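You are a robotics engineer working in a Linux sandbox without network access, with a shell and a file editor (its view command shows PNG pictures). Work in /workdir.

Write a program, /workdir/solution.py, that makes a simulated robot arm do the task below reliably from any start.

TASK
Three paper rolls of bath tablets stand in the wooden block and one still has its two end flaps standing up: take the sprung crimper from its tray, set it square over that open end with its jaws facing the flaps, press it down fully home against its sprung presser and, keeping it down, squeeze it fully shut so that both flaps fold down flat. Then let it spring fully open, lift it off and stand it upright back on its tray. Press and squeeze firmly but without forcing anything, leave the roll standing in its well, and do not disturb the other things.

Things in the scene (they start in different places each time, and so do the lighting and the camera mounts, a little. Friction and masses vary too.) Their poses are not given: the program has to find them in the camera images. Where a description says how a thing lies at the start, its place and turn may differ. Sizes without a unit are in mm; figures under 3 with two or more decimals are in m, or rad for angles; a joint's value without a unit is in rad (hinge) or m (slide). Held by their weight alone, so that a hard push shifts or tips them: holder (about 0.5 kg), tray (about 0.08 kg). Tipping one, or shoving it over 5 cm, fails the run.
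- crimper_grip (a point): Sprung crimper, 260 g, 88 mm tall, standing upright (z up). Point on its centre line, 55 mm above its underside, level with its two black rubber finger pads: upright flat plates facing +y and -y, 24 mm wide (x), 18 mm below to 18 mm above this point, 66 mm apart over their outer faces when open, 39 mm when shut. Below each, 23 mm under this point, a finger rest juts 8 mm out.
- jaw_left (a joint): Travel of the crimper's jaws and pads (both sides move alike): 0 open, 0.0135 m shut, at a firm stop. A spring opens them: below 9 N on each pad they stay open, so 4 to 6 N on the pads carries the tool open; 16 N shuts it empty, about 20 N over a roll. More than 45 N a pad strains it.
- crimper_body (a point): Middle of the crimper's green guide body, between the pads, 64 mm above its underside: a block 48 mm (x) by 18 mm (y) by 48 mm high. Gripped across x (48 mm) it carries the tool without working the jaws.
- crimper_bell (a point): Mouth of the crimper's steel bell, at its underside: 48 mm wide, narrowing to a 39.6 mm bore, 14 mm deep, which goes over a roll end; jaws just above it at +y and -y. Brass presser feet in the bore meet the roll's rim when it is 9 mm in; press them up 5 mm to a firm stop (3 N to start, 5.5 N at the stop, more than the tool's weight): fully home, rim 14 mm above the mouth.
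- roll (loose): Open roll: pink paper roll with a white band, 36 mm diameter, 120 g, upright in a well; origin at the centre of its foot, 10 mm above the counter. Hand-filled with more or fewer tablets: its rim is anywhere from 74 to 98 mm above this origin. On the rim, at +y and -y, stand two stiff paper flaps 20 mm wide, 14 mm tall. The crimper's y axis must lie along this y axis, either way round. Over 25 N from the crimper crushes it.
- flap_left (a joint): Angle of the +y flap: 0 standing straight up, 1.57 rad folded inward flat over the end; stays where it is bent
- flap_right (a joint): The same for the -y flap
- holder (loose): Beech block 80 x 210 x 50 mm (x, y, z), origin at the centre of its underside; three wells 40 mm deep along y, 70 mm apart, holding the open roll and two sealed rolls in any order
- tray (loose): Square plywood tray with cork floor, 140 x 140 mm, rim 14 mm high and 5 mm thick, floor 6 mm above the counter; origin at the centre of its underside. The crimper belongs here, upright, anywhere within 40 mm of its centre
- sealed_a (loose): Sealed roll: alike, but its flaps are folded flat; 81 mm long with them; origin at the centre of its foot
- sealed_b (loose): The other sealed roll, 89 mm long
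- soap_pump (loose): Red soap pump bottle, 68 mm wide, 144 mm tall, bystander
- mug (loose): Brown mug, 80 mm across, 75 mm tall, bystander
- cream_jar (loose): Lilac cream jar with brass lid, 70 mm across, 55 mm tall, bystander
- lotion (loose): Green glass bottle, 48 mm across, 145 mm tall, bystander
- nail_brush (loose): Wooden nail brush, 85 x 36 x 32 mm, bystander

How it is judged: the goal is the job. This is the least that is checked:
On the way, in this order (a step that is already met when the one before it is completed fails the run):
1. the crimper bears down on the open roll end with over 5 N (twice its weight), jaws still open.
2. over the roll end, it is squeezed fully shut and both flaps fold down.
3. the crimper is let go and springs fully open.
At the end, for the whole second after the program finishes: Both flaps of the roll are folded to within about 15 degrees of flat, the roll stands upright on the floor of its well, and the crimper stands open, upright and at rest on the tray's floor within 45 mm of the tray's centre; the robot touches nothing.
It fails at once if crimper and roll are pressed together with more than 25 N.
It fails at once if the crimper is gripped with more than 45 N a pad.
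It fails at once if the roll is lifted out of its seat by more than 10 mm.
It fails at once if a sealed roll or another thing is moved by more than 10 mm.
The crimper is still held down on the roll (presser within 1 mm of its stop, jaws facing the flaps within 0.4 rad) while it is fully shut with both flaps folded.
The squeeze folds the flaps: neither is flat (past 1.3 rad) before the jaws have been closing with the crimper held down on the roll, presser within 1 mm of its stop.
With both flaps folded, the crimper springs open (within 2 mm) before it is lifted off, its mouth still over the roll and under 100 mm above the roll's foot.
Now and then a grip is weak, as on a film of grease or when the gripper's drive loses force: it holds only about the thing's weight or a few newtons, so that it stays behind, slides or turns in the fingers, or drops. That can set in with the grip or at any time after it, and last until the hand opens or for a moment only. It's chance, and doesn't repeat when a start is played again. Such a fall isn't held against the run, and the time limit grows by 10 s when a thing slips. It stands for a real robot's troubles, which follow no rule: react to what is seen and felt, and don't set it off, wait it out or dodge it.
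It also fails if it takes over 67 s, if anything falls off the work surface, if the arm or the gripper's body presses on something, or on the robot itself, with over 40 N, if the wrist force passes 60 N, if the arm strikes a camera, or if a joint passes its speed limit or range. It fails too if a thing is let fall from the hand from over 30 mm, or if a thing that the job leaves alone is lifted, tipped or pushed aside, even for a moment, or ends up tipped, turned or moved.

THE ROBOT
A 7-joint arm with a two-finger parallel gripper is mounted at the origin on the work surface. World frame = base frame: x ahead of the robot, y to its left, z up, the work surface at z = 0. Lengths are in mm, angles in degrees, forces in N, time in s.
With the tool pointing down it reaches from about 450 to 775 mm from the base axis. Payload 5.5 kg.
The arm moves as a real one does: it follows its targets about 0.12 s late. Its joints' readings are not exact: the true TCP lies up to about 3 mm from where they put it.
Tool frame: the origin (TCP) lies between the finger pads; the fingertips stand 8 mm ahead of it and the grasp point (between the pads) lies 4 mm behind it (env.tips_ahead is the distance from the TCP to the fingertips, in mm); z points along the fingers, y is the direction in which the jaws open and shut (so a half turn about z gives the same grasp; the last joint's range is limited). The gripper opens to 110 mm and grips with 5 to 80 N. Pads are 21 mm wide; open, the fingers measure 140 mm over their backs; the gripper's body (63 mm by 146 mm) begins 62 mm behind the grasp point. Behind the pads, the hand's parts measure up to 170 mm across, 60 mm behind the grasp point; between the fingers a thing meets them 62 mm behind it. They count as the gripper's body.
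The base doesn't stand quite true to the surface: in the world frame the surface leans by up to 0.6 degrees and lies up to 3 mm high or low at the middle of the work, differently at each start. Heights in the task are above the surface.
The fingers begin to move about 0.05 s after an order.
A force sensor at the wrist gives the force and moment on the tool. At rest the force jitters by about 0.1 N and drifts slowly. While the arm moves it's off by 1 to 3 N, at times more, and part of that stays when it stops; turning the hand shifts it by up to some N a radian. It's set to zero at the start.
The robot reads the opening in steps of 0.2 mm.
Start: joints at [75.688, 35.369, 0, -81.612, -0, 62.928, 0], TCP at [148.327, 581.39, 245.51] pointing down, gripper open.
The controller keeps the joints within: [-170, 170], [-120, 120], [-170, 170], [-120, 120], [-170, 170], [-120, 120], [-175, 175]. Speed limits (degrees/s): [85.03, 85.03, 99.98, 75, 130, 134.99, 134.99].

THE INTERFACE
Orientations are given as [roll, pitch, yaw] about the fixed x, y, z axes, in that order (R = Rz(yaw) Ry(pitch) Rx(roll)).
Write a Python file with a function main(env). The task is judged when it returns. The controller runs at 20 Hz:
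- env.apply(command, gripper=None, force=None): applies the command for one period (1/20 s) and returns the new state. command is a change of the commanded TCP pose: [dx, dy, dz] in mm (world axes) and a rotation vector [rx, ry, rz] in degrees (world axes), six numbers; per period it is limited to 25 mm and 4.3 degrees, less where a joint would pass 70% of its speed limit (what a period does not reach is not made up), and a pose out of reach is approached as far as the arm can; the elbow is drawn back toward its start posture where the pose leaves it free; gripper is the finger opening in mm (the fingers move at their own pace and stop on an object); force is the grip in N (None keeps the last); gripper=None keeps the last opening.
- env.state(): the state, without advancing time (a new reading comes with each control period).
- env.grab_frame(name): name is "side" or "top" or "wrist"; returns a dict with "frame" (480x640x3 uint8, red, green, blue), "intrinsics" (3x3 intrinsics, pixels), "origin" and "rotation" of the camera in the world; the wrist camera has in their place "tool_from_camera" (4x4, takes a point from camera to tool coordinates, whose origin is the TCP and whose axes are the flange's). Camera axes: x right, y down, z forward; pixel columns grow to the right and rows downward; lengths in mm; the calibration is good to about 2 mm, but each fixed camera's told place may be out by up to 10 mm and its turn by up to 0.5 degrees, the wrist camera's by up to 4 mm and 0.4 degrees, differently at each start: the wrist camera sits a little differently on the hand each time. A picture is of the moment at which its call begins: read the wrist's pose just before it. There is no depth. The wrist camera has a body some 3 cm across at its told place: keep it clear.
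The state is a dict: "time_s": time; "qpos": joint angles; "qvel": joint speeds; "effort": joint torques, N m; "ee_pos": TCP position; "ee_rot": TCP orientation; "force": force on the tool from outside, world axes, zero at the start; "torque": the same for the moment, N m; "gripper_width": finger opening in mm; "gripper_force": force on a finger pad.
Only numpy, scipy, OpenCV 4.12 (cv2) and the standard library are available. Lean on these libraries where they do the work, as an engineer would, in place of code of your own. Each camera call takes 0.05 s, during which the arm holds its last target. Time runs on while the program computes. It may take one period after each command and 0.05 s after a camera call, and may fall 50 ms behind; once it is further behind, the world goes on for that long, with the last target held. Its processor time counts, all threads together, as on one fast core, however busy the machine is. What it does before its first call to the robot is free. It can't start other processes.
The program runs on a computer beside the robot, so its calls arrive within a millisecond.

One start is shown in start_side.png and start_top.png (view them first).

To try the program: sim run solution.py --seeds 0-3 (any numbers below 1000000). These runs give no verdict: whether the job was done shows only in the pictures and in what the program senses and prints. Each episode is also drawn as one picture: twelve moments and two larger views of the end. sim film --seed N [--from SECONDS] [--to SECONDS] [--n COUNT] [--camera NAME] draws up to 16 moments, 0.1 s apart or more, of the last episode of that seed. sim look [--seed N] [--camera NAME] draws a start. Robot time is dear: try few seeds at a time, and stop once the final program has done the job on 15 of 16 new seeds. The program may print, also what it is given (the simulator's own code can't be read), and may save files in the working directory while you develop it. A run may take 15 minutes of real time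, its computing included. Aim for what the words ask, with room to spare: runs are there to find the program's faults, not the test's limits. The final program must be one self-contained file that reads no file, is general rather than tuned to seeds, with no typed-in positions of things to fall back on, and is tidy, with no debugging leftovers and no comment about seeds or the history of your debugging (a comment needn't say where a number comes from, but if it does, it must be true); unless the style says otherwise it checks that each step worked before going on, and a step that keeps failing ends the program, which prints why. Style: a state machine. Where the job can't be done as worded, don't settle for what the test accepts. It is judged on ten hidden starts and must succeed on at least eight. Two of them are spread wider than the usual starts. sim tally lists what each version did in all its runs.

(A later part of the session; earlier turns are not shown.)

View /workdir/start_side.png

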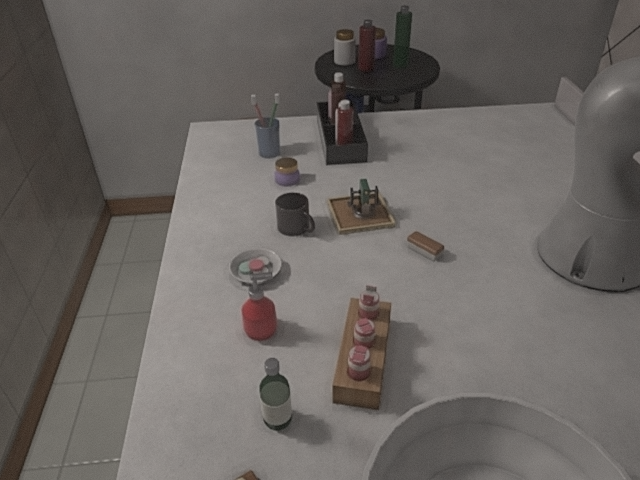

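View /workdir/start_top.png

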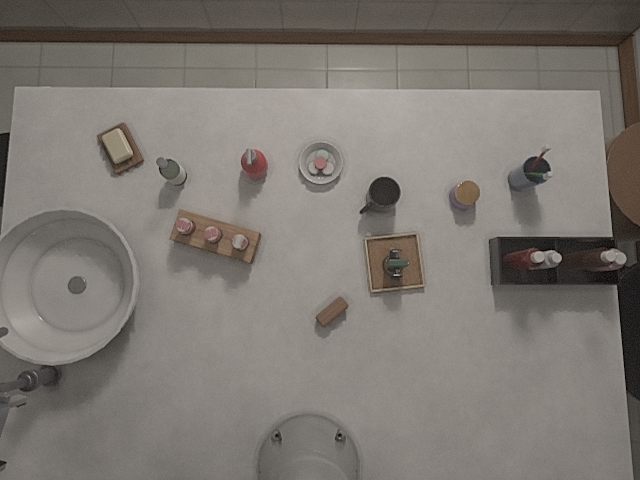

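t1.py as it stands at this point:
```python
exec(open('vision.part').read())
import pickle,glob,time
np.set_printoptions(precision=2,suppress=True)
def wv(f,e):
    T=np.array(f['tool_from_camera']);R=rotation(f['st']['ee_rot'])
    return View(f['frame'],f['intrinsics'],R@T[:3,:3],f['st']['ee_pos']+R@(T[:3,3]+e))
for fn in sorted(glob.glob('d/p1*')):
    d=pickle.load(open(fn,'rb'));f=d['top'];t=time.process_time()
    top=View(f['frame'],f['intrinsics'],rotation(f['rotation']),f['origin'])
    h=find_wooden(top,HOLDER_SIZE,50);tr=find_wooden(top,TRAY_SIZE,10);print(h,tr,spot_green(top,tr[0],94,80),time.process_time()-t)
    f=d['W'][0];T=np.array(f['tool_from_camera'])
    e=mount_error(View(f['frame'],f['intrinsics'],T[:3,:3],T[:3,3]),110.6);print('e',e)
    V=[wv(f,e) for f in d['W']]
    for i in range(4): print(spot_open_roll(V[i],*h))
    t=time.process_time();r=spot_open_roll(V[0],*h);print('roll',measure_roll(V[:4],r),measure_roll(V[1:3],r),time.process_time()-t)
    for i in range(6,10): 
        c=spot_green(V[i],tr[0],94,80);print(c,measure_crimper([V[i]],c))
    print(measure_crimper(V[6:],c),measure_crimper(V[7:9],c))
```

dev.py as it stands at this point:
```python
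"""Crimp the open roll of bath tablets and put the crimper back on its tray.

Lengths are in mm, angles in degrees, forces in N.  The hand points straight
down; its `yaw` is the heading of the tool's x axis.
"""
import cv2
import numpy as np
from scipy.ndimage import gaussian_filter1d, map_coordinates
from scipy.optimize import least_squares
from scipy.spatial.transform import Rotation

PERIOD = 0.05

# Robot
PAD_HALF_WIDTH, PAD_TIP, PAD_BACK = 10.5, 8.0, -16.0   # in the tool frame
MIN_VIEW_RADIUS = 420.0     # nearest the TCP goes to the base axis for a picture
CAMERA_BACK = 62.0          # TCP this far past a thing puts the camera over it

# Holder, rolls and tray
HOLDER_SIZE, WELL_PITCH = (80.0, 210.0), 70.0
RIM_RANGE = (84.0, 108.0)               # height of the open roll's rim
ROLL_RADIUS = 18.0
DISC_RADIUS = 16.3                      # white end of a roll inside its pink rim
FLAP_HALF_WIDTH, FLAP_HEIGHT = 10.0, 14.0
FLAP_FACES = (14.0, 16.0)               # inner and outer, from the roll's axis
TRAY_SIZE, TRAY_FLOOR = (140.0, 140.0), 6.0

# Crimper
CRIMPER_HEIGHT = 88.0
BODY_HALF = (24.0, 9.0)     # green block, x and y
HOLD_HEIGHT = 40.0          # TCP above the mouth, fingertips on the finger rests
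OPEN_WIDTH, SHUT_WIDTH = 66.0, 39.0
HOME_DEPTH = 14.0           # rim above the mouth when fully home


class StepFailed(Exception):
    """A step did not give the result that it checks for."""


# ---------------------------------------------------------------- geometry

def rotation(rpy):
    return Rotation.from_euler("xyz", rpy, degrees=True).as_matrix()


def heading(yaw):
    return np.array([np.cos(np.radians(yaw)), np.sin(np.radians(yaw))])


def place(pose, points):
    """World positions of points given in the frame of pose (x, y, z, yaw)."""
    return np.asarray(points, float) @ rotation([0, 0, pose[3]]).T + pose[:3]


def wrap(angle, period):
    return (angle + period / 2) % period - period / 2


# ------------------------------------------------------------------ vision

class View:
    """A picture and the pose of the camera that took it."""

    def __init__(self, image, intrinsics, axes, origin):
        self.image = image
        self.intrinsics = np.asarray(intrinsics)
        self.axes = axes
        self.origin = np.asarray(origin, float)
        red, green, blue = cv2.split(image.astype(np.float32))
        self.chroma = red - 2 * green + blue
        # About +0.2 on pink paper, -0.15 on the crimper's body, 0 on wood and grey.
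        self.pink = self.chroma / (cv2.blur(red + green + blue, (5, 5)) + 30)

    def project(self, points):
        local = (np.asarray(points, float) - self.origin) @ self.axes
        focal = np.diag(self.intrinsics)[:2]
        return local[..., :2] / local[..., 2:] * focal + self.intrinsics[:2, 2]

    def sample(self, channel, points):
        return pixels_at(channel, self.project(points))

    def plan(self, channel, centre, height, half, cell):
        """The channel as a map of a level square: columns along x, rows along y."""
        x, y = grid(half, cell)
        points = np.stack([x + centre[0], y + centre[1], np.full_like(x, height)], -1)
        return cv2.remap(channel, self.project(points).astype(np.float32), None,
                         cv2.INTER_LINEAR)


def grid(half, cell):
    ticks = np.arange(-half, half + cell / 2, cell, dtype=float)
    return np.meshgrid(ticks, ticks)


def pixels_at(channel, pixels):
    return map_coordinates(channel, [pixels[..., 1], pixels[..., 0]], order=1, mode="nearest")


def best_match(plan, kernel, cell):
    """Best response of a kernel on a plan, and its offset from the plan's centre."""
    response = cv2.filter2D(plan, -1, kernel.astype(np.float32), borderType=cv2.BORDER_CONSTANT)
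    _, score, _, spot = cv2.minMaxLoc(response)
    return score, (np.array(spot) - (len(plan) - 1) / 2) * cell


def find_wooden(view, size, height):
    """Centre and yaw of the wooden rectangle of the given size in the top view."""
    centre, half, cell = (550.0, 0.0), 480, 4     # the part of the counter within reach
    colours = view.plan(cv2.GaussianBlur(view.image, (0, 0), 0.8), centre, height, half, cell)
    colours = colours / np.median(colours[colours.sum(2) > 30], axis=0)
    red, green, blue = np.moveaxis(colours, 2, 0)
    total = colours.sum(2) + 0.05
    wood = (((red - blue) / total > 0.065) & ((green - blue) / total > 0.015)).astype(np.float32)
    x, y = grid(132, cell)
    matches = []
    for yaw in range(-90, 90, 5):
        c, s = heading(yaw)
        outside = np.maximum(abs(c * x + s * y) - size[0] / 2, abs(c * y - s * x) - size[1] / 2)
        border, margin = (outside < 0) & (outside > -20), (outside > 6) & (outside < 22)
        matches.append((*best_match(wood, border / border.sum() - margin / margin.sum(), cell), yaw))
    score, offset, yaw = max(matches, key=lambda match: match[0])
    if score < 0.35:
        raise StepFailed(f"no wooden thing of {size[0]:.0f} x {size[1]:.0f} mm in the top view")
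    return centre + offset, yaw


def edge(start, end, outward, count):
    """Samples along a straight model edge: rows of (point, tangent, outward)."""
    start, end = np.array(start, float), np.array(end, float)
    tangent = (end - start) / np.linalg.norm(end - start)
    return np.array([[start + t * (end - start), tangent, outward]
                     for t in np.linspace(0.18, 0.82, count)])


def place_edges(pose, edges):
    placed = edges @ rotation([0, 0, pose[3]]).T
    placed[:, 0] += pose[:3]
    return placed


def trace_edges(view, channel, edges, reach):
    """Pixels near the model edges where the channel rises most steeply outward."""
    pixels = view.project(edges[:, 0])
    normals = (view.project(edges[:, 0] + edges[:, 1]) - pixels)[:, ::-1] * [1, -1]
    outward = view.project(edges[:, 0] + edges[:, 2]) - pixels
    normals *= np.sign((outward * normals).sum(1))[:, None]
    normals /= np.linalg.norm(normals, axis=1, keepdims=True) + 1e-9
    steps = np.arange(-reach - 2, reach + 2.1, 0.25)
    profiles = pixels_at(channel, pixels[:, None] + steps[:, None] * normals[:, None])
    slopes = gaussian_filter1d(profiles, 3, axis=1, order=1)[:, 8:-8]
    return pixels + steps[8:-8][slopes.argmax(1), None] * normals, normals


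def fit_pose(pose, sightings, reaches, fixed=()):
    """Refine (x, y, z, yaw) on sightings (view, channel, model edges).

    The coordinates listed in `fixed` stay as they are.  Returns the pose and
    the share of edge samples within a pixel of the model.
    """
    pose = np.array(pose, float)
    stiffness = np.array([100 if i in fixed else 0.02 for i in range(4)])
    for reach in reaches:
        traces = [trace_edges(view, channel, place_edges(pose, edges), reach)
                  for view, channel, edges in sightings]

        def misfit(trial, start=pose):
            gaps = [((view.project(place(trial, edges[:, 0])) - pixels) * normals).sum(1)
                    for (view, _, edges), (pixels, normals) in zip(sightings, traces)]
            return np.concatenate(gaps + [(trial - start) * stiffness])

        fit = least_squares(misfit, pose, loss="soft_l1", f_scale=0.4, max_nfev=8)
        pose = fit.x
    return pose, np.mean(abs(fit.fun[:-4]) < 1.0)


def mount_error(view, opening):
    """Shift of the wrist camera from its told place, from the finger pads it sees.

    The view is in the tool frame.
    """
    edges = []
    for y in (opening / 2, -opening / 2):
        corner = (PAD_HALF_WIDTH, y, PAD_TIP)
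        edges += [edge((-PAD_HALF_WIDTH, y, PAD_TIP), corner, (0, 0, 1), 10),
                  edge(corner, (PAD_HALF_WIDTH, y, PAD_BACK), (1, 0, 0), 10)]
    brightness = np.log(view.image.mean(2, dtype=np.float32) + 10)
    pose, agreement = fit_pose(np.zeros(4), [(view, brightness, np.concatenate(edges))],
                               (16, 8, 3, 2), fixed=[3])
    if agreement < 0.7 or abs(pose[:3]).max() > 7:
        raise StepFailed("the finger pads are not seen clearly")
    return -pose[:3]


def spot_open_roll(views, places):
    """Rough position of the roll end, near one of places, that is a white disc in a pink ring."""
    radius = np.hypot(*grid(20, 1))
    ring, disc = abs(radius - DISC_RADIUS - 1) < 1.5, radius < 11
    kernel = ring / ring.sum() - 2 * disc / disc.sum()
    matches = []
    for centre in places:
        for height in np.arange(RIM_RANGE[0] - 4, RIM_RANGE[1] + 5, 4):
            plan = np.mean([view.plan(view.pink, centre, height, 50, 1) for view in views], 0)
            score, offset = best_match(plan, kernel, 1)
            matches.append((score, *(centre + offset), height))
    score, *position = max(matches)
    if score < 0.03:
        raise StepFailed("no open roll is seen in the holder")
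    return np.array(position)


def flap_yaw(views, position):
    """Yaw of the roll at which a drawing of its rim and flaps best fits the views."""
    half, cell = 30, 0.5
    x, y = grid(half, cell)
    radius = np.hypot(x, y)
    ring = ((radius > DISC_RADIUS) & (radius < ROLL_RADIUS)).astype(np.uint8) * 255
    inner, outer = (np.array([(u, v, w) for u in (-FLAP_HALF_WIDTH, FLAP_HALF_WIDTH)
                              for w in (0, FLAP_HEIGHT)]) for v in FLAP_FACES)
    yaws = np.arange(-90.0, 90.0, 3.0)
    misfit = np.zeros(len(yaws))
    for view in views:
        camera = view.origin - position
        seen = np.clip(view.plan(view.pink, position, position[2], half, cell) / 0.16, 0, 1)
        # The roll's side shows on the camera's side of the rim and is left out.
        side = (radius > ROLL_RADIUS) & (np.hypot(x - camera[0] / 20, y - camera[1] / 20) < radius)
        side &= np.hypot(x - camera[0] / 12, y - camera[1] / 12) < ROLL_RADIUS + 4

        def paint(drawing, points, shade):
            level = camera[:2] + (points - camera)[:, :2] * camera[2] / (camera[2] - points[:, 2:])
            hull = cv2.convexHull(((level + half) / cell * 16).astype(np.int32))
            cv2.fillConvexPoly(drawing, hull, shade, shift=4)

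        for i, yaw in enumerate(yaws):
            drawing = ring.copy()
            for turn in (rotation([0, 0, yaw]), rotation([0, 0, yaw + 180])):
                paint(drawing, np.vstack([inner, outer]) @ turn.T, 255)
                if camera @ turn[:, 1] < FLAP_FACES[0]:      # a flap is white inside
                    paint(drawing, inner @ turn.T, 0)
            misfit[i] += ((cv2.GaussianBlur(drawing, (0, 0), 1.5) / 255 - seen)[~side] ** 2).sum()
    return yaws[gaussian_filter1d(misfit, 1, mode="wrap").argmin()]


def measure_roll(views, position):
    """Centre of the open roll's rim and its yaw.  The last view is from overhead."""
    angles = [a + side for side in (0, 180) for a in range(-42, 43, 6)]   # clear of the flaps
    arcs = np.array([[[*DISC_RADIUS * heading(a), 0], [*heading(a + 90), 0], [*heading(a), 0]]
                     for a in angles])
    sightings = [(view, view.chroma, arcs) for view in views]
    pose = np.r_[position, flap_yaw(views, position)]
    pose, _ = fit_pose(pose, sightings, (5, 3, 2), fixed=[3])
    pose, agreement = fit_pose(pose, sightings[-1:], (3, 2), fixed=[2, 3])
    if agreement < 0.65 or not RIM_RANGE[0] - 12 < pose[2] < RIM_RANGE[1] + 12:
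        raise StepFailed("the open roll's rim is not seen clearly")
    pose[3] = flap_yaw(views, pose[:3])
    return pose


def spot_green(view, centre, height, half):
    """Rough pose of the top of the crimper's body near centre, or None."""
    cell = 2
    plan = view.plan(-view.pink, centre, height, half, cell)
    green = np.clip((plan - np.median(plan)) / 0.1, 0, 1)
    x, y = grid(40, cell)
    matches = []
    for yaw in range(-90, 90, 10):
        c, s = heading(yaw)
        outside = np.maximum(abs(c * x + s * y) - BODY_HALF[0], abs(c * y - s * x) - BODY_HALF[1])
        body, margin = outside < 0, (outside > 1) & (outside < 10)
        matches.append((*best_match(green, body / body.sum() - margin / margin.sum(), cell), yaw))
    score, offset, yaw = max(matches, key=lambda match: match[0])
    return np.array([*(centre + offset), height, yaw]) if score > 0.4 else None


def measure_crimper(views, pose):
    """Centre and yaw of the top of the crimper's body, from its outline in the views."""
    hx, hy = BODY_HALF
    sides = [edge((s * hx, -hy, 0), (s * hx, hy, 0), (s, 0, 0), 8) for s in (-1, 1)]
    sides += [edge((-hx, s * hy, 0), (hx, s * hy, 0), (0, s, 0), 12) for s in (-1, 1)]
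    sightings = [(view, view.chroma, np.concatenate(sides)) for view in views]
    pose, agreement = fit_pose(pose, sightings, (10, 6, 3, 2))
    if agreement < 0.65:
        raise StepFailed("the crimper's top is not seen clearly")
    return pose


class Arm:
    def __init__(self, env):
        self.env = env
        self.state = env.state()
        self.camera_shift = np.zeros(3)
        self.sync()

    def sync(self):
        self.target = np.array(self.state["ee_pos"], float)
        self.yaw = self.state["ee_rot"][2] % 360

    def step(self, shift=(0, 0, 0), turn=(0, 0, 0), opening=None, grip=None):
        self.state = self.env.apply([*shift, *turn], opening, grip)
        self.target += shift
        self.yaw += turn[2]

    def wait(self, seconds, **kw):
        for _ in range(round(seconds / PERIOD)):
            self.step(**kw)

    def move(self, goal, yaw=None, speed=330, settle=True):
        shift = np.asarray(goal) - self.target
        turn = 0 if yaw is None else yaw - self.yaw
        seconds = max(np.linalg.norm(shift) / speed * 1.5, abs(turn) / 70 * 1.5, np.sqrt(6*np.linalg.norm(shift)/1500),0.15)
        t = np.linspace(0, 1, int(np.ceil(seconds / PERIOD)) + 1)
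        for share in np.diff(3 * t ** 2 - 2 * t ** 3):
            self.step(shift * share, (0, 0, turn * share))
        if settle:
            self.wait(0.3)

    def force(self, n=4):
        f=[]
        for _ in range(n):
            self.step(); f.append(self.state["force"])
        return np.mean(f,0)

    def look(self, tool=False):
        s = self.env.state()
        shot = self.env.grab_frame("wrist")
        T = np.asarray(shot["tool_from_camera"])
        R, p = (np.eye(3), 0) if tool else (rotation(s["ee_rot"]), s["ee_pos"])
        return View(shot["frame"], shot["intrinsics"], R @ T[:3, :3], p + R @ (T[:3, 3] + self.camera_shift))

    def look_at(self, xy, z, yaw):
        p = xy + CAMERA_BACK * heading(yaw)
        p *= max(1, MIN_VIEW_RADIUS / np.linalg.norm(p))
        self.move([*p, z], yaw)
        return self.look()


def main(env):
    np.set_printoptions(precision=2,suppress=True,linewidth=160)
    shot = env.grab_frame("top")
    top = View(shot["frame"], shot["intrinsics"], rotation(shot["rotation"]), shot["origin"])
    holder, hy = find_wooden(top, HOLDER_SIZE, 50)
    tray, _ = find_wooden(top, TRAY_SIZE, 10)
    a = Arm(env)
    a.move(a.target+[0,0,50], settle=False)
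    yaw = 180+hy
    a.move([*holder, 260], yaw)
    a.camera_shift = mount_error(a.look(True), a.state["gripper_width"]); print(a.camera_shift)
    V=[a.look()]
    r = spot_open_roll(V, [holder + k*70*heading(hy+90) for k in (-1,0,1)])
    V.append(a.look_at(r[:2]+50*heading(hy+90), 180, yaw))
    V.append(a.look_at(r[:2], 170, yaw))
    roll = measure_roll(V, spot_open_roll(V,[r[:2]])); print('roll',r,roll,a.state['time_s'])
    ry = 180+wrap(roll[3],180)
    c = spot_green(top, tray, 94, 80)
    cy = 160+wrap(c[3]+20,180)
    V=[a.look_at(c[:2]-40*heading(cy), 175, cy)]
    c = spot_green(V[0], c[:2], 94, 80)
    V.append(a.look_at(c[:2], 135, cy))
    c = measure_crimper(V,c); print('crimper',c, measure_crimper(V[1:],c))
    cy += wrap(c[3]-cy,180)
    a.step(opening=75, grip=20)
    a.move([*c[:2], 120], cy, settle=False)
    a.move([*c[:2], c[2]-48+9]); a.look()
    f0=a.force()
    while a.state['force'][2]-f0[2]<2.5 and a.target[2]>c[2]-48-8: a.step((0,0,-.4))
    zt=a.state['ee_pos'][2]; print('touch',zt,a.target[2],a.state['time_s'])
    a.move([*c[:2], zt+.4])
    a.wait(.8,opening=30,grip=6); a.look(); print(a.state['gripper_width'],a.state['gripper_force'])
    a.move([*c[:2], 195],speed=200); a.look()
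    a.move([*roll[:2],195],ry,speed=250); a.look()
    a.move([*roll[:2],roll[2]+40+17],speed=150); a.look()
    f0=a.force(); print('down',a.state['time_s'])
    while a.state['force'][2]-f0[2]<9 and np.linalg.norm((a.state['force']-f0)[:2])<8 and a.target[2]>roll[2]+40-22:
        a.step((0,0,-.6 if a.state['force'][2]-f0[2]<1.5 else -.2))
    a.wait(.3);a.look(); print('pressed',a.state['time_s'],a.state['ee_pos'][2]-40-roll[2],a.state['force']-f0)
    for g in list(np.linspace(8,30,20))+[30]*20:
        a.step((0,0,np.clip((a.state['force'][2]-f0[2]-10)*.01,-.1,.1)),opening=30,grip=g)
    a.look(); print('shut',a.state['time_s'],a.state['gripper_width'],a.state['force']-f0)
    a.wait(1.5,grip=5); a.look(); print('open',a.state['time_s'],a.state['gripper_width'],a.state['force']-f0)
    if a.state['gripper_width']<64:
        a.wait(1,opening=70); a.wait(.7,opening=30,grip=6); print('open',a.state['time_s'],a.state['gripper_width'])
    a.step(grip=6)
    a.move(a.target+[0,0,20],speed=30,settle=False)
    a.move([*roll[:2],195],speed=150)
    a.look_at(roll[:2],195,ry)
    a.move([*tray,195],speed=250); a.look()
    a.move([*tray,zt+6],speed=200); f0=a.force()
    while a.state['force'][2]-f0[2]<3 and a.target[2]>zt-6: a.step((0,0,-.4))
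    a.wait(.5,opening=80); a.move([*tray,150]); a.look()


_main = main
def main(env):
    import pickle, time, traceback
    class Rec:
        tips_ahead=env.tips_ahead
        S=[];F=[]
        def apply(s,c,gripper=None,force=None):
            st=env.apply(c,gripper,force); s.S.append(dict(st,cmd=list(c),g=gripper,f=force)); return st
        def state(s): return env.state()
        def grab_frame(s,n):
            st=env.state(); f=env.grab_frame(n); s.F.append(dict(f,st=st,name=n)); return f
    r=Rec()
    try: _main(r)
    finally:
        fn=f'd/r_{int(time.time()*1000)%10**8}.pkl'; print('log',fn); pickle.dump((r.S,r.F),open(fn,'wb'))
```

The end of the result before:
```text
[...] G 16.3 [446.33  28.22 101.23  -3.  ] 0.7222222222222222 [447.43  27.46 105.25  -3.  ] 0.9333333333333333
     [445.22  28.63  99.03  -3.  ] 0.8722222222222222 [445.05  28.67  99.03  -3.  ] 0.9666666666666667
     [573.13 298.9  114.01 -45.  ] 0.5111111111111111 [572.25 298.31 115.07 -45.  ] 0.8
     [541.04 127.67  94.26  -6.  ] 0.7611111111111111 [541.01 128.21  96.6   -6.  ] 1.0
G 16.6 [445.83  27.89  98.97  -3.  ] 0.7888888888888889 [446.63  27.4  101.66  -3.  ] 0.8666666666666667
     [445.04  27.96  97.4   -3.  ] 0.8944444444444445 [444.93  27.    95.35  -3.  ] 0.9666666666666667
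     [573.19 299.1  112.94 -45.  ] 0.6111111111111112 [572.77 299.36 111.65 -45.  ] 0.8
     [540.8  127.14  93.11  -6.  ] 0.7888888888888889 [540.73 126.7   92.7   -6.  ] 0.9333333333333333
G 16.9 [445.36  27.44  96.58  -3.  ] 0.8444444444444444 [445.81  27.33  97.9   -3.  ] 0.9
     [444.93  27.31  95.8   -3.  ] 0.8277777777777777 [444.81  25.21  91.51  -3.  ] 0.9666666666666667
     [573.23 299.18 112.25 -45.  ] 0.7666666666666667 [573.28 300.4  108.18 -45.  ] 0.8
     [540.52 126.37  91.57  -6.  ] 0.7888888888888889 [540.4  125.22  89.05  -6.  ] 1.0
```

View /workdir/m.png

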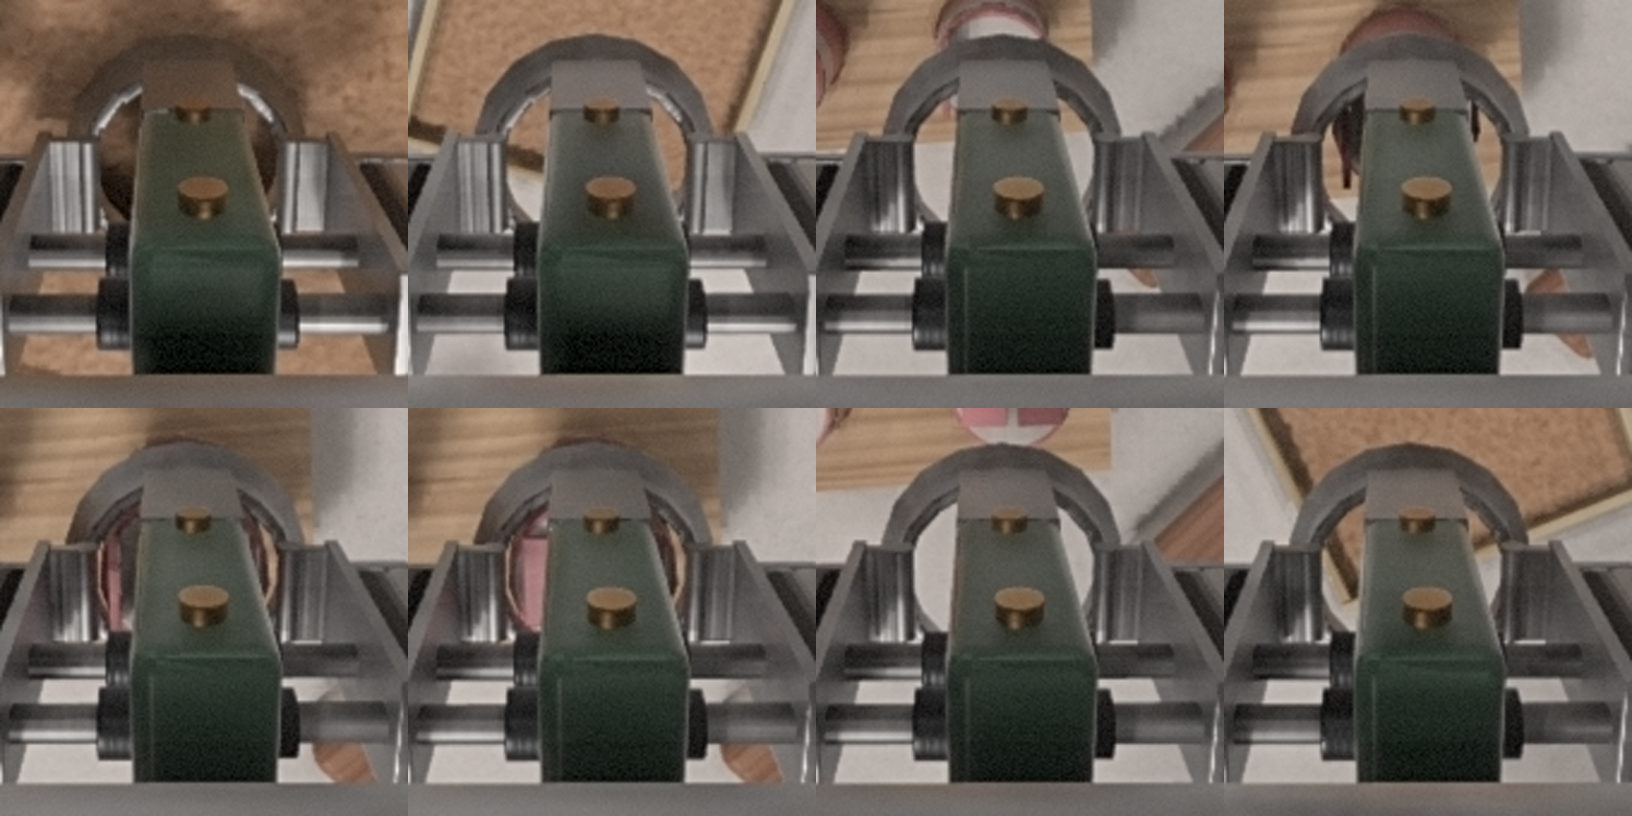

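```bash
cd /workdir; python3 - <<'E'
s=open('vision.part').read()
a=s.index('PERIOD = 0.05');b=s.index('# ---------------------------------------------------------------- geometry')
s=s[:a]+'''PERIOD = 0.05
MAX_FAILURES = 3            # of any one state

# Robot
PAD_HALF_WIDTH, PAD_TIP, PAD_BACK = 10.5, 8.0, -16.0   # in the tool frame
MIN_VIEW_RADIUS = 420.0     # nearest the TCP goes to the base axis for a picture
CAMERA_BACK = 62.0          # TCP this far past a thing puts the camera over it
SURVEY_HEIGHT, VIEW_HEIGHT, CARRY_HEIGHT = 260.0, 175.0, 200.0
BUMP_FORCE = 25.0           # stops a free move

# Holder, rolls and tray
HOLDER_SIZE, HOLDER_HEIGHT, WELL_PITCH = (80.0, 210.0), 50.0, 70.0
RIM_RANGE = (84.0, 108.0)   # height of the open roll's rim
ROLL_RADIUS = 18.0
DISC_RADIUS = 15.9          # white end of a roll inside its pink rim, as it shows
FLAP_HALF_WIDTH, FLAP_HEIGHT = 10.0, 14.0
FLAP_FACES = (14.0, 16.0)   # inner and outer, from the roll's axis
TRAY_SIZE, TRAY_FLOOR = (140.0, 140.0), 6.0

# Crimper
CRIMPER_HEIGHT = 88.0
BODY_HALF = (23.6, 8.7)     # top of the green body, as it shows
HOLD_HEIGHT = 42.0          # TCP above the mouth, fingertips on the finger rests
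KNOB = (-25.5, 0.0, -37.0)  # upper brass knob of the held crimper, in the tool frame
OPEN_WIDTH, SHUT_WIDTH = 66.0, 39.0
PRESSER_DEPTH, HOME_DEPTH = 9.0, 14.0   # rim above the mouth

# Handling
CLEAR_OPENING = 75.0        # fingers clear of the pads but over the finger rests
GRIP_OPENING = 28.0         # reached only when the hand is empty
CARRY_GRIP, SQUEEZE_GRIP = 6.0, 28.0
PRESS_FORCE = 12.5
SLIP_PIXELS = 5.0           # shift of the knob, about 3 mm or 2 degrees


class StepFailed(Exception):
    """A step did not give the result that it checks for."""


class Slipped(StepFailed):
    """The crimper has moved between the fingers."""


class Dropped(StepFailed):
    """The crimper has left the fingers."""


'''+s[b:]
a=s.index('def mount_error');b=s.index('def spot_open_roll')
s=s[:a]+'''def mount_error(view, opening):
    """Shift of the wrist camera from its told place, from the finger pads it sees.

    The view is in the tool frame.
    """
    edges = []
    for y in (opening / 2, -opening / 2):
        corner = (PAD_HALF_WIDTH, y, PAD_TIP)
        edges += [edge((-PAD_HALF_WIDTH, y, PAD_TIP), corner, (0, 0, 1), 10),
                  edge(corner, (PAD_HALF_WIDTH, y, PAD_BACK), (1, 0, 0), 10)]
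    edges = np.concatenate(edges)
    brightness = np.log(view.image.mean(2, dtype=np.float32) + 10)
    shifts = np.mgrid[-6:6.1, -6:6.1, -6:6.1].reshape(3, -1).T
    _, normals = edge_pixels(view, edges)
    pixels = view.project(edges[:, 0] + shifts[:, None])
    contrast = pixels_at(brightness, pixels + 2 * normals) - pixels_at(brightness, pixels - 2 * normals)
    start = shifts[np.clip(contrast, -0.3, 0.3).sum(1).argmax()]
    pose, agreement = fit_pose([*start, 0], [(view, brightness, edges)], (3, 2), fixed=[3])
    if agreement < 0.7:
        raise StepFailed("the finger pads are not seen clearly")
    return -pose[:3]


'''+s[b:]
s=s.replace('''def trace_edges(view, channel, edges, reach):
    """Pixels near the model edges where the channel rises most steeply outward."""
    pixels =''','''def edge_pixels(view, edges):
    """Where model edges fall in a view, and their outward normals there."""
    pixels =''').replace('''    normals /= np.linalg.norm(normals, axis=1, keepdims=True) + 1e-9
''','''    return pixels, normals / (np.linalg.norm(normals, axis=1, keepdims=True) + 1e-9)


def trace_edges(view, channel, edges, reach):
    """Pixels near the model edges where the channel rises most steeply outward."""
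    pixels, normals = edge_pixels(view, edges)
''')
a=s.index('def spot_green');b=s.index('def measure_crimper')
s=s[:a]+'''def flaps_folded(view, roll):
    """Whether both flaps cover the roll's end, nearly to its middle."""
    for side in (-1, 1):
        spots = [(x, side * y, 1) for x in (-5, 0, 5) for y in (5, 8, 11)]
        if np.median(view.sample(view.pink, place(roll, spots))) < 0.09:
            return False
    return True


def spot_crimper(views, centre, heights, half):
    """Rough pose of the top of the crimper's green body, within `half` of centre."""
    cell = 2
    x, y = grid(36, cell)
    kernels = {}
    for yaw in range(-90, 90, 10):
        outside = outside_rectangle(x, y, BODY_HALF, yaw)
        body, margin = outside < 0, (outside > 1) & (outside < 10)
        kernels[yaw] = body / body.sum() - margin / margin.sum()
    matches = []
    for height in heights:
        plan = np.mean([view.plan(-view.pink, centre, height, half, cell) for view in views], 0)
        green = np.clip((plan - np.median(plan)) / 0.1, 0, 1)
        for yaw, kernel in kernels.items():
            score, offset = best_match(green, kernel, cell)
            matches.append((score, *(centre + offset), height, yaw))
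    score, *pose = max(matches)
    if score < 0.35:
        raise StepFailed("the crimper is not seen")
    return np.array(pose)


'''+s[b:]
s=s.replace('''        c, s = heading(yaw)
        outside = np.maximum(abs(c * x + s * y) - size[0] / 2, abs(c * y - s * x) - size[1] / 2)
''','''        outside = outside_rectangle(x, y, np.divide(size, 2), yaw)
''')
s=s.replace('''def pixels_at(''','''def outside_rectangle(x, y, half_size, yaw):
    """How far points lie outside a turned rectangle about the origin."""
    c, s = heading(yaw)
    return np.maximum(abs(c * x + s * y) - half_size[0], abs(c * y - s * x) - half_size[1])


def pixels_at(''')
s+='''

class KnobTracker:
    """Follows the brass knob of the held crimper in the wrist camera."""

    HALF, REACH = 14, 30

    def __init__(self, view):
        self.centre = view.project(KNOB)
        self.template = self.patch(view, self.HALF)

    def patch(self, view, half):
        pixels = cv2.getRectSubPix(view.image, (2 * half + 1,) * 2, tuple(self.centre))
        return pixels[..., 0].astype(np.float32) - pixels[..., 1]

    def shift(self, view):
        """Pixels by which the knob has moved; REACH or more if it is not found."""
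        scores = cv2.matchTemplate(self.patch(view, self.HALF + self.REACH), self.template,
                                   cv2.TM_CCOEFF_NORMED)
        _, score, _, spot = cv2.minMaxLoc(scores)
        return np.linalg.norm(np.subtract(spot, self.REACH)) if score > 0.6 else 1.5 * self.REACH
'''
open('vision.part','w').write(s)
E
cat > ctl.part <<'E'


# --------------------------------------------------------------------- arm

class Arm:
    """Motion, force sensing and wrist pictures."""

    def __init__(self, env):
        self.env = env
        self.state = env.state()
        self.camera_shift = np.zeros(3)
        self.zero = np.zeros(3)
        self.yaw = 180.0 + np.degrees(np.arctan2(*self.position[1::-1]))
        self.adopt_pose()

    @property
    def position(self):
        return np.array(self.state["ee_pos"], float)

    @property
    def force(self):
        return self.state["force"] - self.zero

    @property
    def opening(self):
        return self.state["gripper_width"]

    def adopt_pose(self):
        """Take the pose of the resting arm as the commanded one."""
        self.target = self.position
        self.yaw += wrap(self.state["ee_rot"][2] - self.yaw, 360)
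        upright = rotation([180, 0, self.yaw]) @ rotation(self.state["ee_rot"]).T
        self.lean = Rotation.from_matrix(upright).as_rotvec(degrees=True) * [1, 1, 0]

    def step(self, shift=(0, 0, 0), turn=(0, 0, 0), opening=None, grip=None):
        self.state = self.env.apply([*shift, *turn], opening, grip)
        self.target = self.target + shift
        self.yaw += turn[2]

    def wait(self, seconds, opening=None, grip=None):
        for _ in range(round(seconds / PERIOD)):
            self.step(opening=opening, grip=grip)

    def tare(self):
        readings = []
        for _ in range(4):
            self.step()
            readings.append(self.state["force"])
        self.zero = np.mean(readings, axis=0)

    def glide(self, goal, yaw=None, speed=330.0, watch=None):
        """Run the target smoothly along a line, calling watch(period number) on the way."""
        shift = np.asarray(goal) - self.target
        turn = self.lean + [0, 0, 0 if yaw is None else yaw - self.yaw]
        self.lean = np.zeros(3)
        length = np.linalg.norm(shift)
        seconds = max(1.5 * length / speed, 1.5 * np.linalg.norm(turn) / 70, np.sqrt(length / 250), 0.1)
        progress = np.linspace(0, 1, int(np.ceil(seconds / PERIOD)) + 1)
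        calm = self.state["force"]
        for i, share in enumerate(np.diff(3 * progress ** 2 - 2 * progress ** 3)):
            self.step(shift * share, turn * share)
            if np.linalg.norm(self.state["force"] - calm) > BUMP_FORCE:
                self.step(self.position - self.target - 2 * shift / max(length, 1))
                raise StepFailed("the hand bumped into something")
            if watch:
                watch(i)

    def move(self, goal, yaw=None, speed=330.0, watch=None):
        """Glide to a pose and come to rest there."""
        yaw = self.yaw if yaw is None else yaw
        for _ in range(3):
            self.glide(goal, yaw, speed, watch)
            self.wait(0.3)
            if (np.linalg.norm(self.position - goal) < 1.5
                    and abs(wrap(self.state["ee_rot"][2] - yaw, 360)) < 1):
                return
            self.wait(0.2)
            self.adopt_pose()
        raise StepFailed(f"the arm does not reach {np.round(goal)}")

    def rise_to(self, height, watch=None):
        if self.target[2] < height:
            self.glide([*self.target[:2], height], speed=220, watch=watch)

    def feel_down(self, lowest, speed=7.0):
        """Lower the hand until it meets something and rest there; False if it meets nothing."""
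        self.tare()
        while self.force[2] < 1.8:
            if self.target[2] < lowest:
                return False
            self.step((0, 0, -speed * PERIOD))
        self.step((0, 0, self.position[2] + 0.25 - self.target[2]))
        self.wait(0.15)
        return True

    def grasp_yaw(self, pose):
        """Of the hand's yaws in line with a thing, the nearest that suits the last joint."""
        neutral = 180 + np.degrees(np.arctan2(pose[1], pose[0]))
        middle = neutral + wrap(pose[3] - neutral, 180)
        options = [yaw for yaw in (middle - 180, middle, middle + 180) if abs(yaw - neutral) < 120]
        return min(options, key=lambda yaw: abs(yaw - self.yaw))

    def shoot(self):
        """A wrist picture with the pose it was taken from."""
        state = self.env.state()
        return self.env.grab_frame("wrist"), rotation(state["ee_rot"]), state["ee_pos"]

    def shoot_over(self, spot, height, yaw=None, watch=None):
        """A wrist picture with the camera as nearly over a spot as the reach allows."""
        goal = spot + CAMERA_BACK * heading(self.yaw if yaw is None else yaw)
        goal *= np.clip(np.linalg.norm(goal), MIN_VIEW_RADIUS, MAX_VIEW_RADIUS) / np.linalg.norm(goal)
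        self.move([*goal, height], yaw, watch=watch)
        return self.shoot()

    def view(self, shot):
        picture, axes, position = shot
        mount = np.asarray(picture["tool_from_camera"])
        return View(picture["frame"], picture["intrinsics"], axes @ mount[:3, :3],
                    position + axes @ (mount[:3, 3] + self.camera_shift))

    def tool_view(self):
        return self.view((self.env.grab_frame("wrist"), np.eye(3), np.zeros(3)))

    def calibrate(self, shots):
        """Find the camera's shift; blending the pictures evens out what lies behind the pads."""
        blend = np.mean([picture["frame"] for picture, _, _ in shots], axis=0, dtype=np.float32)
        picture = {**shots[0][0], "frame": blend}
        self.camera_shift += mount_error(self.view((picture, np.eye(3), np.zeros(3))), self.opening)


def sideways(spot):
    """Unit vector across the line from the base to a spot."""
    return np.array([-spot[1], spot[0]]) / np.hypot(spot[0], spot[1])


# ----------------------------------------------------------- state machine

class Job:
    """Each state is a method that checks its own result and returns the next state."""

    def __init__(self, env):
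        self.env = env
        self.arm = Arm(env)
        self.holder = self.holder_yaw = self.tray = None
        self.roll = None            # rim centre and yaw
        self.crimper = None         # centre and yaw of its top, where last seen or left
        self.seen_from_top = None   # the crimper's place in the top view, until it is measured
        self.dropped = False        # its place is known only roughly
        self.pad_shots = []         # for calibrating the camera; None once that is done
        self.knob = None            # tracker, while the crimper is held
        self.slide = 0.0            # how far the crimper may hang below its place in the hand
        self.crimped = False

    def run(self):
        failures = Counter()
        state = self.survey
        while state:
            name = state.__name__
            print(f"{self.arm.state['time_s']:5.1f} s  {name}")
            try:
                state = state()
            except StepFailed as failure:
                print(f"         {name} failed: {failure}")
                failures[name] += 1
                if failures[name] >= MAX_FAILURES:
                    print(f"Giving up: {name} failed {MAX_FAILURES} times, last because {failure}.")
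                    return
                state = self.recovery(state, failure)
        print("Done: both flaps are folded and the crimper is back on its tray.")

    def recovery(self, state, failure):
        """The state that follows a failed one."""
        if isinstance(failure, Dropped):
            self.knob, self.dropped = None, True
            self.crimper = np.array([*self.arm.position[:2], CRIMPER_HEIGHT, self.arm.yaw])
            if not self.crimped:
                self.roll = None
            return self.locate_crimper
        if state == self.lift:
            return self.set_down
        if state in (self.squeeze, self.spring_open):
            return self.regrip
        if state == self.press and isinstance(failure, Slipped):
            return self.regrip
        if state == self.press:
            self.roll = None
        if self.knob:
            return self.bring_back
        if state in (self.grasp, self.regrip):
            return self.locate_crimper
        return state

    # Watching the held crimper

    def check_held(self):
        if self.arm.opening < (GRIP_OPENING + SHUT_WIDTH) / 2:
            raise Dropped("the crimper left the fingers")

    def check_seated(self):
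        self.check_held()
        shift = self.knob.shift(self.arm.tool_view())
        if shift > SLIP_PIXELS:
            self.slide = min(shift, 40.0)
            raise Slipped(f"the crimper slipped in the fingers ({shift:.0f} pixels)")

    def watch(self, period):
        """While carrying: feel every period and look now and then, unless it has slipped already."""
        if period % 6 == 5 and not self.slide:
            self.check_seated()
        else:
            self.check_held()

    def close_on_pads(self):
        self.arm.wait(0.35, GRIP_OPENING, CARRY_GRIP)
        if abs(self.arm.opening - OPEN_WIDTH) > 2:
            width = self.arm.opening
            self.let_go()
            raise StepFailed(f"the fingers closed to {width:.0f} mm, not on the open pads")
        self.knob, self.slide = KnobTracker(self.arm.tool_view()), 0.0

    def let_go(self):
        self.arm.wait(0.35, CLEAR_OPENING, CARRY_GRIP)
        self.knob = None

    def bear_down(self, grip=None, approaching=False):
        """One period of pressing on the roll, giving way to sideways forces."""
        force = self.arm.force
        yielding = 0.03 * (force[:2] - np.clip(force[:2], -1, 1))
        sinking = 0.7 if approaching else 0.018 * (PRESS_FORCE - force[2])
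        self.arm.step((*np.clip(yielding, -0.3, 0.3), -sinking), grip=grip)

    # States

    def survey(self):
        """Find the holder, the tray and the crimper roughly in the top view."""
        picture = self.env.grab_frame("top")
        top = View(picture["frame"], picture["intrinsics"], rotation(picture["rotation"]),
                   picture["origin"])
        self.holder, self.holder_yaw = find_wooden(top, HOLDER_SIZE, HOLDER_HEIGHT)
        self.tray, _ = find_wooden(top, TRAY_SIZE, 2 * TRAY_FLOOR)
        self.crimper = spot_crimper([top], self.tray, [TRAY_FLOOR + CRIMPER_HEIGHT], 80)
        self.seen_from_top = self.crimper[:2]
        self.pad_shots.append(self.arm.shoot())
        self.arm.rise_to(self.arm.target[2] + 50)
        return self.locate_roll

    def locate_roll(self):
        """Pick out the open roll and measure it with the wrist camera."""
        arm = self.arm
        arm.rise_to(SURVEY_HEIGHT)
        arm.step(opening=110.0)
        shots = [arm.shoot_over(self.holder - 50 * heading(self.holder_yaw + 180), SURVEY_HEIGHT,
                                180 + self.holder_yaw)]
        wells = [self.holder + i * WELL_PITCH * heading(self.holder_yaw + 90) for i in (-1, 0, 1)]
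        spot = spot_open_roll([arm.view(shots[0])], wells)[:2]
        shots.append(arm.shoot_over(spot + 50 * sideways(spot), VIEW_HEIGHT + 10))
        shots.append(arm.shoot_over(spot, VIEW_HEIGHT))
        if self.pad_shots is not None:
            self.pad_shots += shots
            arm.calibrate(self.pad_shots)
            self.pad_shots = None
        views = [arm.view(shot) for shot in shots]
        self.roll = measure_roll(views, spot_open_roll(views, [spot]))
        return self.locate_crimper

    def locate_crimper(self):
        """Measure the standing crimper with the wrist camera and decide what is left to do."""
        arm = self.arm
        height = max(VIEW_HEIGHT, self.crimper[2] + 70)
        arm.rise_to(height)
        arm.step(opening=110.0)
        heights = [self.crimper[2]]
        if self.dropped:
            spot = self.crimper[:2]
            views = [arm.view(arm.shoot_over(spot + side * 30 * sideways(spot), SURVEY_HEIGHT + 30))
                     for side in (-1, 1)]
            self.crimper = spot_crimper(views, spot, np.arange(48, 200, 20), 140)
            height, heights = max(VIEW_HEIGHT, self.crimper[2] + 70), self.crimper[2] + [-10, 0, 10]
        spot, yaw = self.crimper[:2], arm.grasp_yaw(self.crimper)
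        views = [arm.view(arm.shoot_over(spot + side * 22 * sideways(spot), height, yaw))
                 for side in (1, -1)]
        self.crimper = measure_crimper(views, spot_crimper(views, spot, heights, 70))
        self.dropped = False
        if self.crimper[2] < CRIMPER_HEIGHT - 12:
            raise StepFailed("the crimper has fallen over")
        if self.seen_from_top is not None:      # the top camera is off alike for both things
            self.tray = self.tray + self.crimper[:2] - self.seen_from_top
            self.seen_from_top = None
        if self.crimped and self.on_tray():
            return None
        return self.grasp if self.crimped or self.roll is not None else self.locate_roll

    def on_tray(self):
        return (np.linalg.norm(self.crimper[:2] - self.tray) < 30
                and abs(self.crimper[2] - CRIMPER_HEIGHT - TRAY_FLOOR) < 10)

    def grasp(self):
        """Put the fingertips on the finger rests and take the pads lightly."""
        arm = self.arm
        spot, rests = self.crimper[:2], self.crimper[2] - CRIMPER_HEIGHT + HOLD_HEIGHT
        arm.step(opening=CLEAR_OPENING, grip=CARRY_GRIP)
        arm.glide([*spot, self.crimper[2] + 25], arm.grasp_yaw(self.crimper))
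        arm.wait(0.1)
        arm.move([*spot, rests + 7], speed=150)
        if not arm.feel_down(rests - 8):
            raise StepFailed("the fingertips did not meet the finger rests")
        self.close_on_pads()
        return self.lift

    def lift(self):
        """Raise the crimper slowly off what it stands on and see that it comes along."""
        self.arm.glide(self.arm.target + [0, 0, 20], speed=40, watch=self.watch)
        self.arm.wait(0.1)
        self.check_seated()
        if self.crimped:
            return self.bring_back
        return self.inspect if self.squeezed else self.carry

    def carry(self):
        """Bring the crimper square over the open roll, just above the flaps."""
        arm, spot = self.arm, self.roll[:2]
        arm.rise_to(CARRY_HEIGHT, self.watch)
        arm.glide([*spot, CARRY_HEIGHT], arm.grasp_yaw(self.roll), 280, self.watch)
        arm.move([*spot, self.roll[2] + HOLD_HEIGHT + FLAP_HEIGHT + 5], speed=150, watch=self.watch)
        self.check_seated()
        arm.tare()
        return self.press

    def press(self):
        """Lower the bell over the roll and press the presser to its stop."""
        arm = self.arm
        steady = 0
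        for _ in range(round(8 / PERIOD)):
            self.check_held()
            depth = self.roll[2] + HOLD_HEIGHT - arm.position[2]
            pressing = arm.force[2]
            steady = steady + 1 if pressing > PRESS_FORCE - 2.5 else 0
            if steady == 4 or depth > HOME_DEPTH + 8:
                break
            self.bear_down(approaching=pressing < (6 if depth < PRESSER_DEPTH - 4 else 1.5))
        self.check_seated()
        if steady < 4 or depth < HOME_DEPTH - 4:
            raise StepFailed(f"the bell stopped {depth:.0f} mm over the rim at {pressing:.0f} N")
        if arm.opening < OPEN_WIDTH - 2:
            raise Slipped("the jaws are not open")
        return self.squeeze

    def squeeze(self):
        """Shut the jaws while keeping the crimper down."""
        arm = self.arm
        for grip in np.linspace(CARRY_GRIP, SQUEEZE_GRIP, 20):
            self.bear_down(grip)
        steady = 0
        for _ in range(round(1 / PERIOD)):
            self.bear_down()
            self.check_held()
            done = arm.opening < SHUT_WIDTH + 0.2 and arm.force[2] > PRESS_FORCE - 4
            steady = steady + 1 if done else 0
            if steady == 8:
                self.squeezed = True
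                return self.spring_open
        raise StepFailed(f"the pads are {arm.opening:.1f} mm apart, pressed with {arm.force[2]:.0f} N")

    def spring_open(self):
        """Ease the grip so that the spring opens the jaws, still down on the roll."""
        for grip in [*np.linspace(SQUEEZE_GRIP, CARRY_GRIP - 1, 12), *[CARRY_GRIP - 1] * 4]:
            self.bear_down(grip)
        self.arm.step(grip=CARRY_GRIP)
        if self.arm.opening < OPEN_WIDTH - 1:
            raise StepFailed(f"the pads opened to only {self.arm.opening:.1f} mm")
        self.knob = KnobTracker(self.arm.tool_view())
        return self.lift

    def regrip(self):
        """Open the hand, with the crimper on the roll, and take it afresh."""
        arm = self.arm
        self.crimper = np.array([*arm.position[:2], self.roll[2] - PRESSER_DEPTH + CRIMPER_HEIGHT, arm.yaw])
        self.let_go()
        for _ in range(round(5 / PERIOD)):
            if arm.force[2] > 4:
                break
            arm.step((0, 0, -0.4))
        else:
            raise StepFailed("the fingertips did not meet the finger rests")
        self.close_on_pads()
        return self.lift if self.squeezed else self.press

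    def inspect(self):
        """Look past the crimper at the roll's end."""
        self.arm.rise_to(CARRY_HEIGHT, self.watch)
        shot = self.arm.shoot_over(self.roll[:2] + 10 * heading(self.arm.yaw), CARRY_HEIGHT, watch=self.watch)
        self.crimped = self.squeezed = flaps_folded(self.arm.view(shot), self.roll)
        if not self.crimped:
            raise StepFailed("the flaps are not both flat")
        return self.bring_back

    def bring_back(self):
        """Carry the crimper to just above the middle of the tray."""
        arm = self.arm
        if self.slide:
            arm.step(grip=SQUEEZE_GRIP)
        arm.rise_to(CARRY_HEIGHT + self.slide / 2, self.watch)
        yaw = arm.grasp_yaw([*self.tray, 0, arm.yaw])
        arm.glide([*self.tray, arm.target[2]], yaw, 280, self.watch)
        self.crimper = np.array([*self.tray, self.tray_top, yaw])
        hover = self.tray_top - CRIMPER_HEIGHT + HOLD_HEIGHT + 7 + self.slide
        arm.move([*self.tray, hover], speed=200, watch=self.watch)
        return self.set_down

    def set_down(self):
        """Lower the crimper until it stands, then open the hand."""
        arm = self.arm
        arm.feel_down(self.crimper[2] - CRIMPER_HEIGHT + HOLD_HEIGHT - 6, speed=10 if self.slide else 7)
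        self.let_go()
        arm.glide(arm.target + [0, 0, 55], speed=150)
        return self.locate_crimper


def main(env):
    Job(env).run()
E
python3 - <<'E'
s=open('/workdir/ctl.part').read()
s=s.replace("        self.crimped = False\n","        self.squeezed = False       # shut fully on the roll\n        self.crimped = False        # and the flaps seen flat\n")
s=s.replace("self.holder = self.holder_yaw = self.tray = None\n","self.holder = self.holder_yaw = self.tray = None\n        self.tray_top = None        # height of the crimper's top when it stands on the tray\n")
s=s.replace("            self.seen_from_top = None\n        if self.crimped","            self.tray_top, self.seen_from_top = self.crimper[2], None\n        if self.crimped")
s=s.replace("""                self.squeezed = True
""","""                self.squeezed = True
                self.leave_on_roll()
""") if 0 else s
s=s.replace('''        self.crimper = np.array([*arm.position[:2], self.roll[2] - PRESSER_DEPTH + CRIMPER_HEIGHT, arm.yaw])
''','')
s=s.replace('''        self.check_seated()
        arm.tare()
''','''        self.check_seated()
        arm.tare()
        self.crimper = self.roll + [0, 0, CRIMPER_HEIGHT - PRESSER_DEPTH, 0]
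''')
open('/workdir/ctl.part','w').write(s)
s=open('/workdir/vision.part').read()
s=s.replace('import cv2\n','from collections import Counter\n\nimport cv2\n')
s=s.replace("MIN_VIEW_RADIUS = 420.0     # nearest the TCP goes to the base axis for a picture","MIN_VIEW_RADIUS, MAX_VIEW_RADIUS = 420.0, 740.0        # TCP from the base axis")
open('/workdir/vision.part','w').write(s)
E
cat vision.part ctl.part > solution.py
cat > rec.part <<'E'


_main = main
def _spy(name):
    fn=globals()[name]
    def w(*a,**k):
        r=fn(*a,**k); print('           ',name,np.round(r,1)); return r
    globals()[name]=w
for _n in ('mount_error','measure_roll','measure_crimper'): _spy(_n)
def main(env):
    import pickle, time
    class Rec:
        tips_ahead=env.tips_ahead
        S=[];F=[]
        def apply(s,c,gripper=None,force=None):
            st=env.apply(c,gripper,force); s.S.append(dict(st,cmd=list(c),g=gripper,f=force)); return st
        def state(s): return env.state()
        def grab_frame(s,n):
            st=env.state(); f=env.grab_frame(n); s.F.append(dict(f,st=st,name=n)); return f
    r=Rec()
    try: _main(r)
    finally:
        fn=f'd/r_{int(time.time()*1000)%10**8}.pkl'; print('log',fn); pickle.dump((r.S,r.F),open(fn,'wb'))
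E
cat solution.py rec.part > dev.py; sim run dev.py --seeds 0,2,3
```

```text
seed 0: ran (40.42 s, 0.27 s of it while the program computed)
  peaks (forces smoothed over 0.04 s; joint_speed as a share of its limit): {'wrist_N': 12.66, 'joint_speed': 0.39}
  printed:
      0.0 s  survey
      0.7 s  locate_roll
                mount_error [-2.6  1.5  1.1]
                measure_roll [572.3 300.  110.5 -42. ]
      5.5 s  locate_crimper
                measure_crimper [ 382.  -309.9   93.7  -76.5]
      9.4 s  grasp
     13.0 s  lift
     14.0 s  carry
     20.1 s  press
     23.8 s  squeeze
     25.3 s  spring_open
     26.1 s  lift
     27.1 s  inspect
     28.6 s  bring_back
     34.4 s  set_down
     36.8 s  locate_crimper
                measure_crimper [ 383.8 -312.    93.   -42.1]
    Done: both flaps are folded and the crimper is back on its tray.
    log d/r_17993542.pkl
seed 2: ran (36.7 s, 0.25 s of it while the program computed)
  peaks (forces smoothed over 0.04 s; joint_speed as a share of its limit): {'wrist_N': 12.28, 'joint_speed': 0.52}
  printed:
      0.0 s  survey
      0.7 s  locate_roll
                mount_error [-3.6  0.8 -0.4]
                measure_roll [541.4 127.   92.   -9. ]
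      5.5 s  locate_crimper
                measure_crimper [ 535.1 -291.3   90.2  -44.1]
      8.4 s  grasp
     12.1 s  lift
     13.1 s  carry
     17.9 s  press
     21.6 s  squeeze
     23.0 s  spring_open
     23.9 s  lift
     24.9 s  inspect
     26.4 s  bring_back
     30.8 s  set_down
     33.1 s  locate_crimper
                measure_crimper [ 530.6 -298.5   89.2   -9.6]
    Done: both flaps are folded and the crimper is back on its tray.
    log d/r_17998827.pkl
seed 3: ran (35.48 s, 0.33 s of it while the program computed)
  peaks (forces smoothed over 0.04 s; joint_speed as a share of its limit): {'wrist_N': 12.82, 'joint_speed': 0.68}
  printed:
      0.0 s  survey
      0.7 s  locate_roll
                mount_error [-0.3  0.4  1.6]
                measure_roll [504.1  -4.9 102.   21. ]
      6.1 s  locate_crimper
                measure_crimper [ 438.9 -289.5   87.7   56.7]
      8.9 s  grasp
     12.6 s  lift
     13.6 s  carry
     17.6 s  press
     21.4 s  squeeze
     22.8 s  spring_open
     23.7 s  lift
     24.7 s  inspect
     26.2 s  bring_back
     29.6 s  set_down
     31.9 s  locate_crimper
                measure_crimper [ 444.7 -299.8   87.1   21.2]
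    Done: both flaps are folded and the crimper is back on its tray.
    log d/r_17986830.pkl
seed 0 drawn, picture: /workdir/pics/film_9_0.png
seed 2 drawn, picture: /workdir/pics/film_9_2.png
seed 3 drawn, picture: /workdir/pics/film_9_3.png
3 run
```

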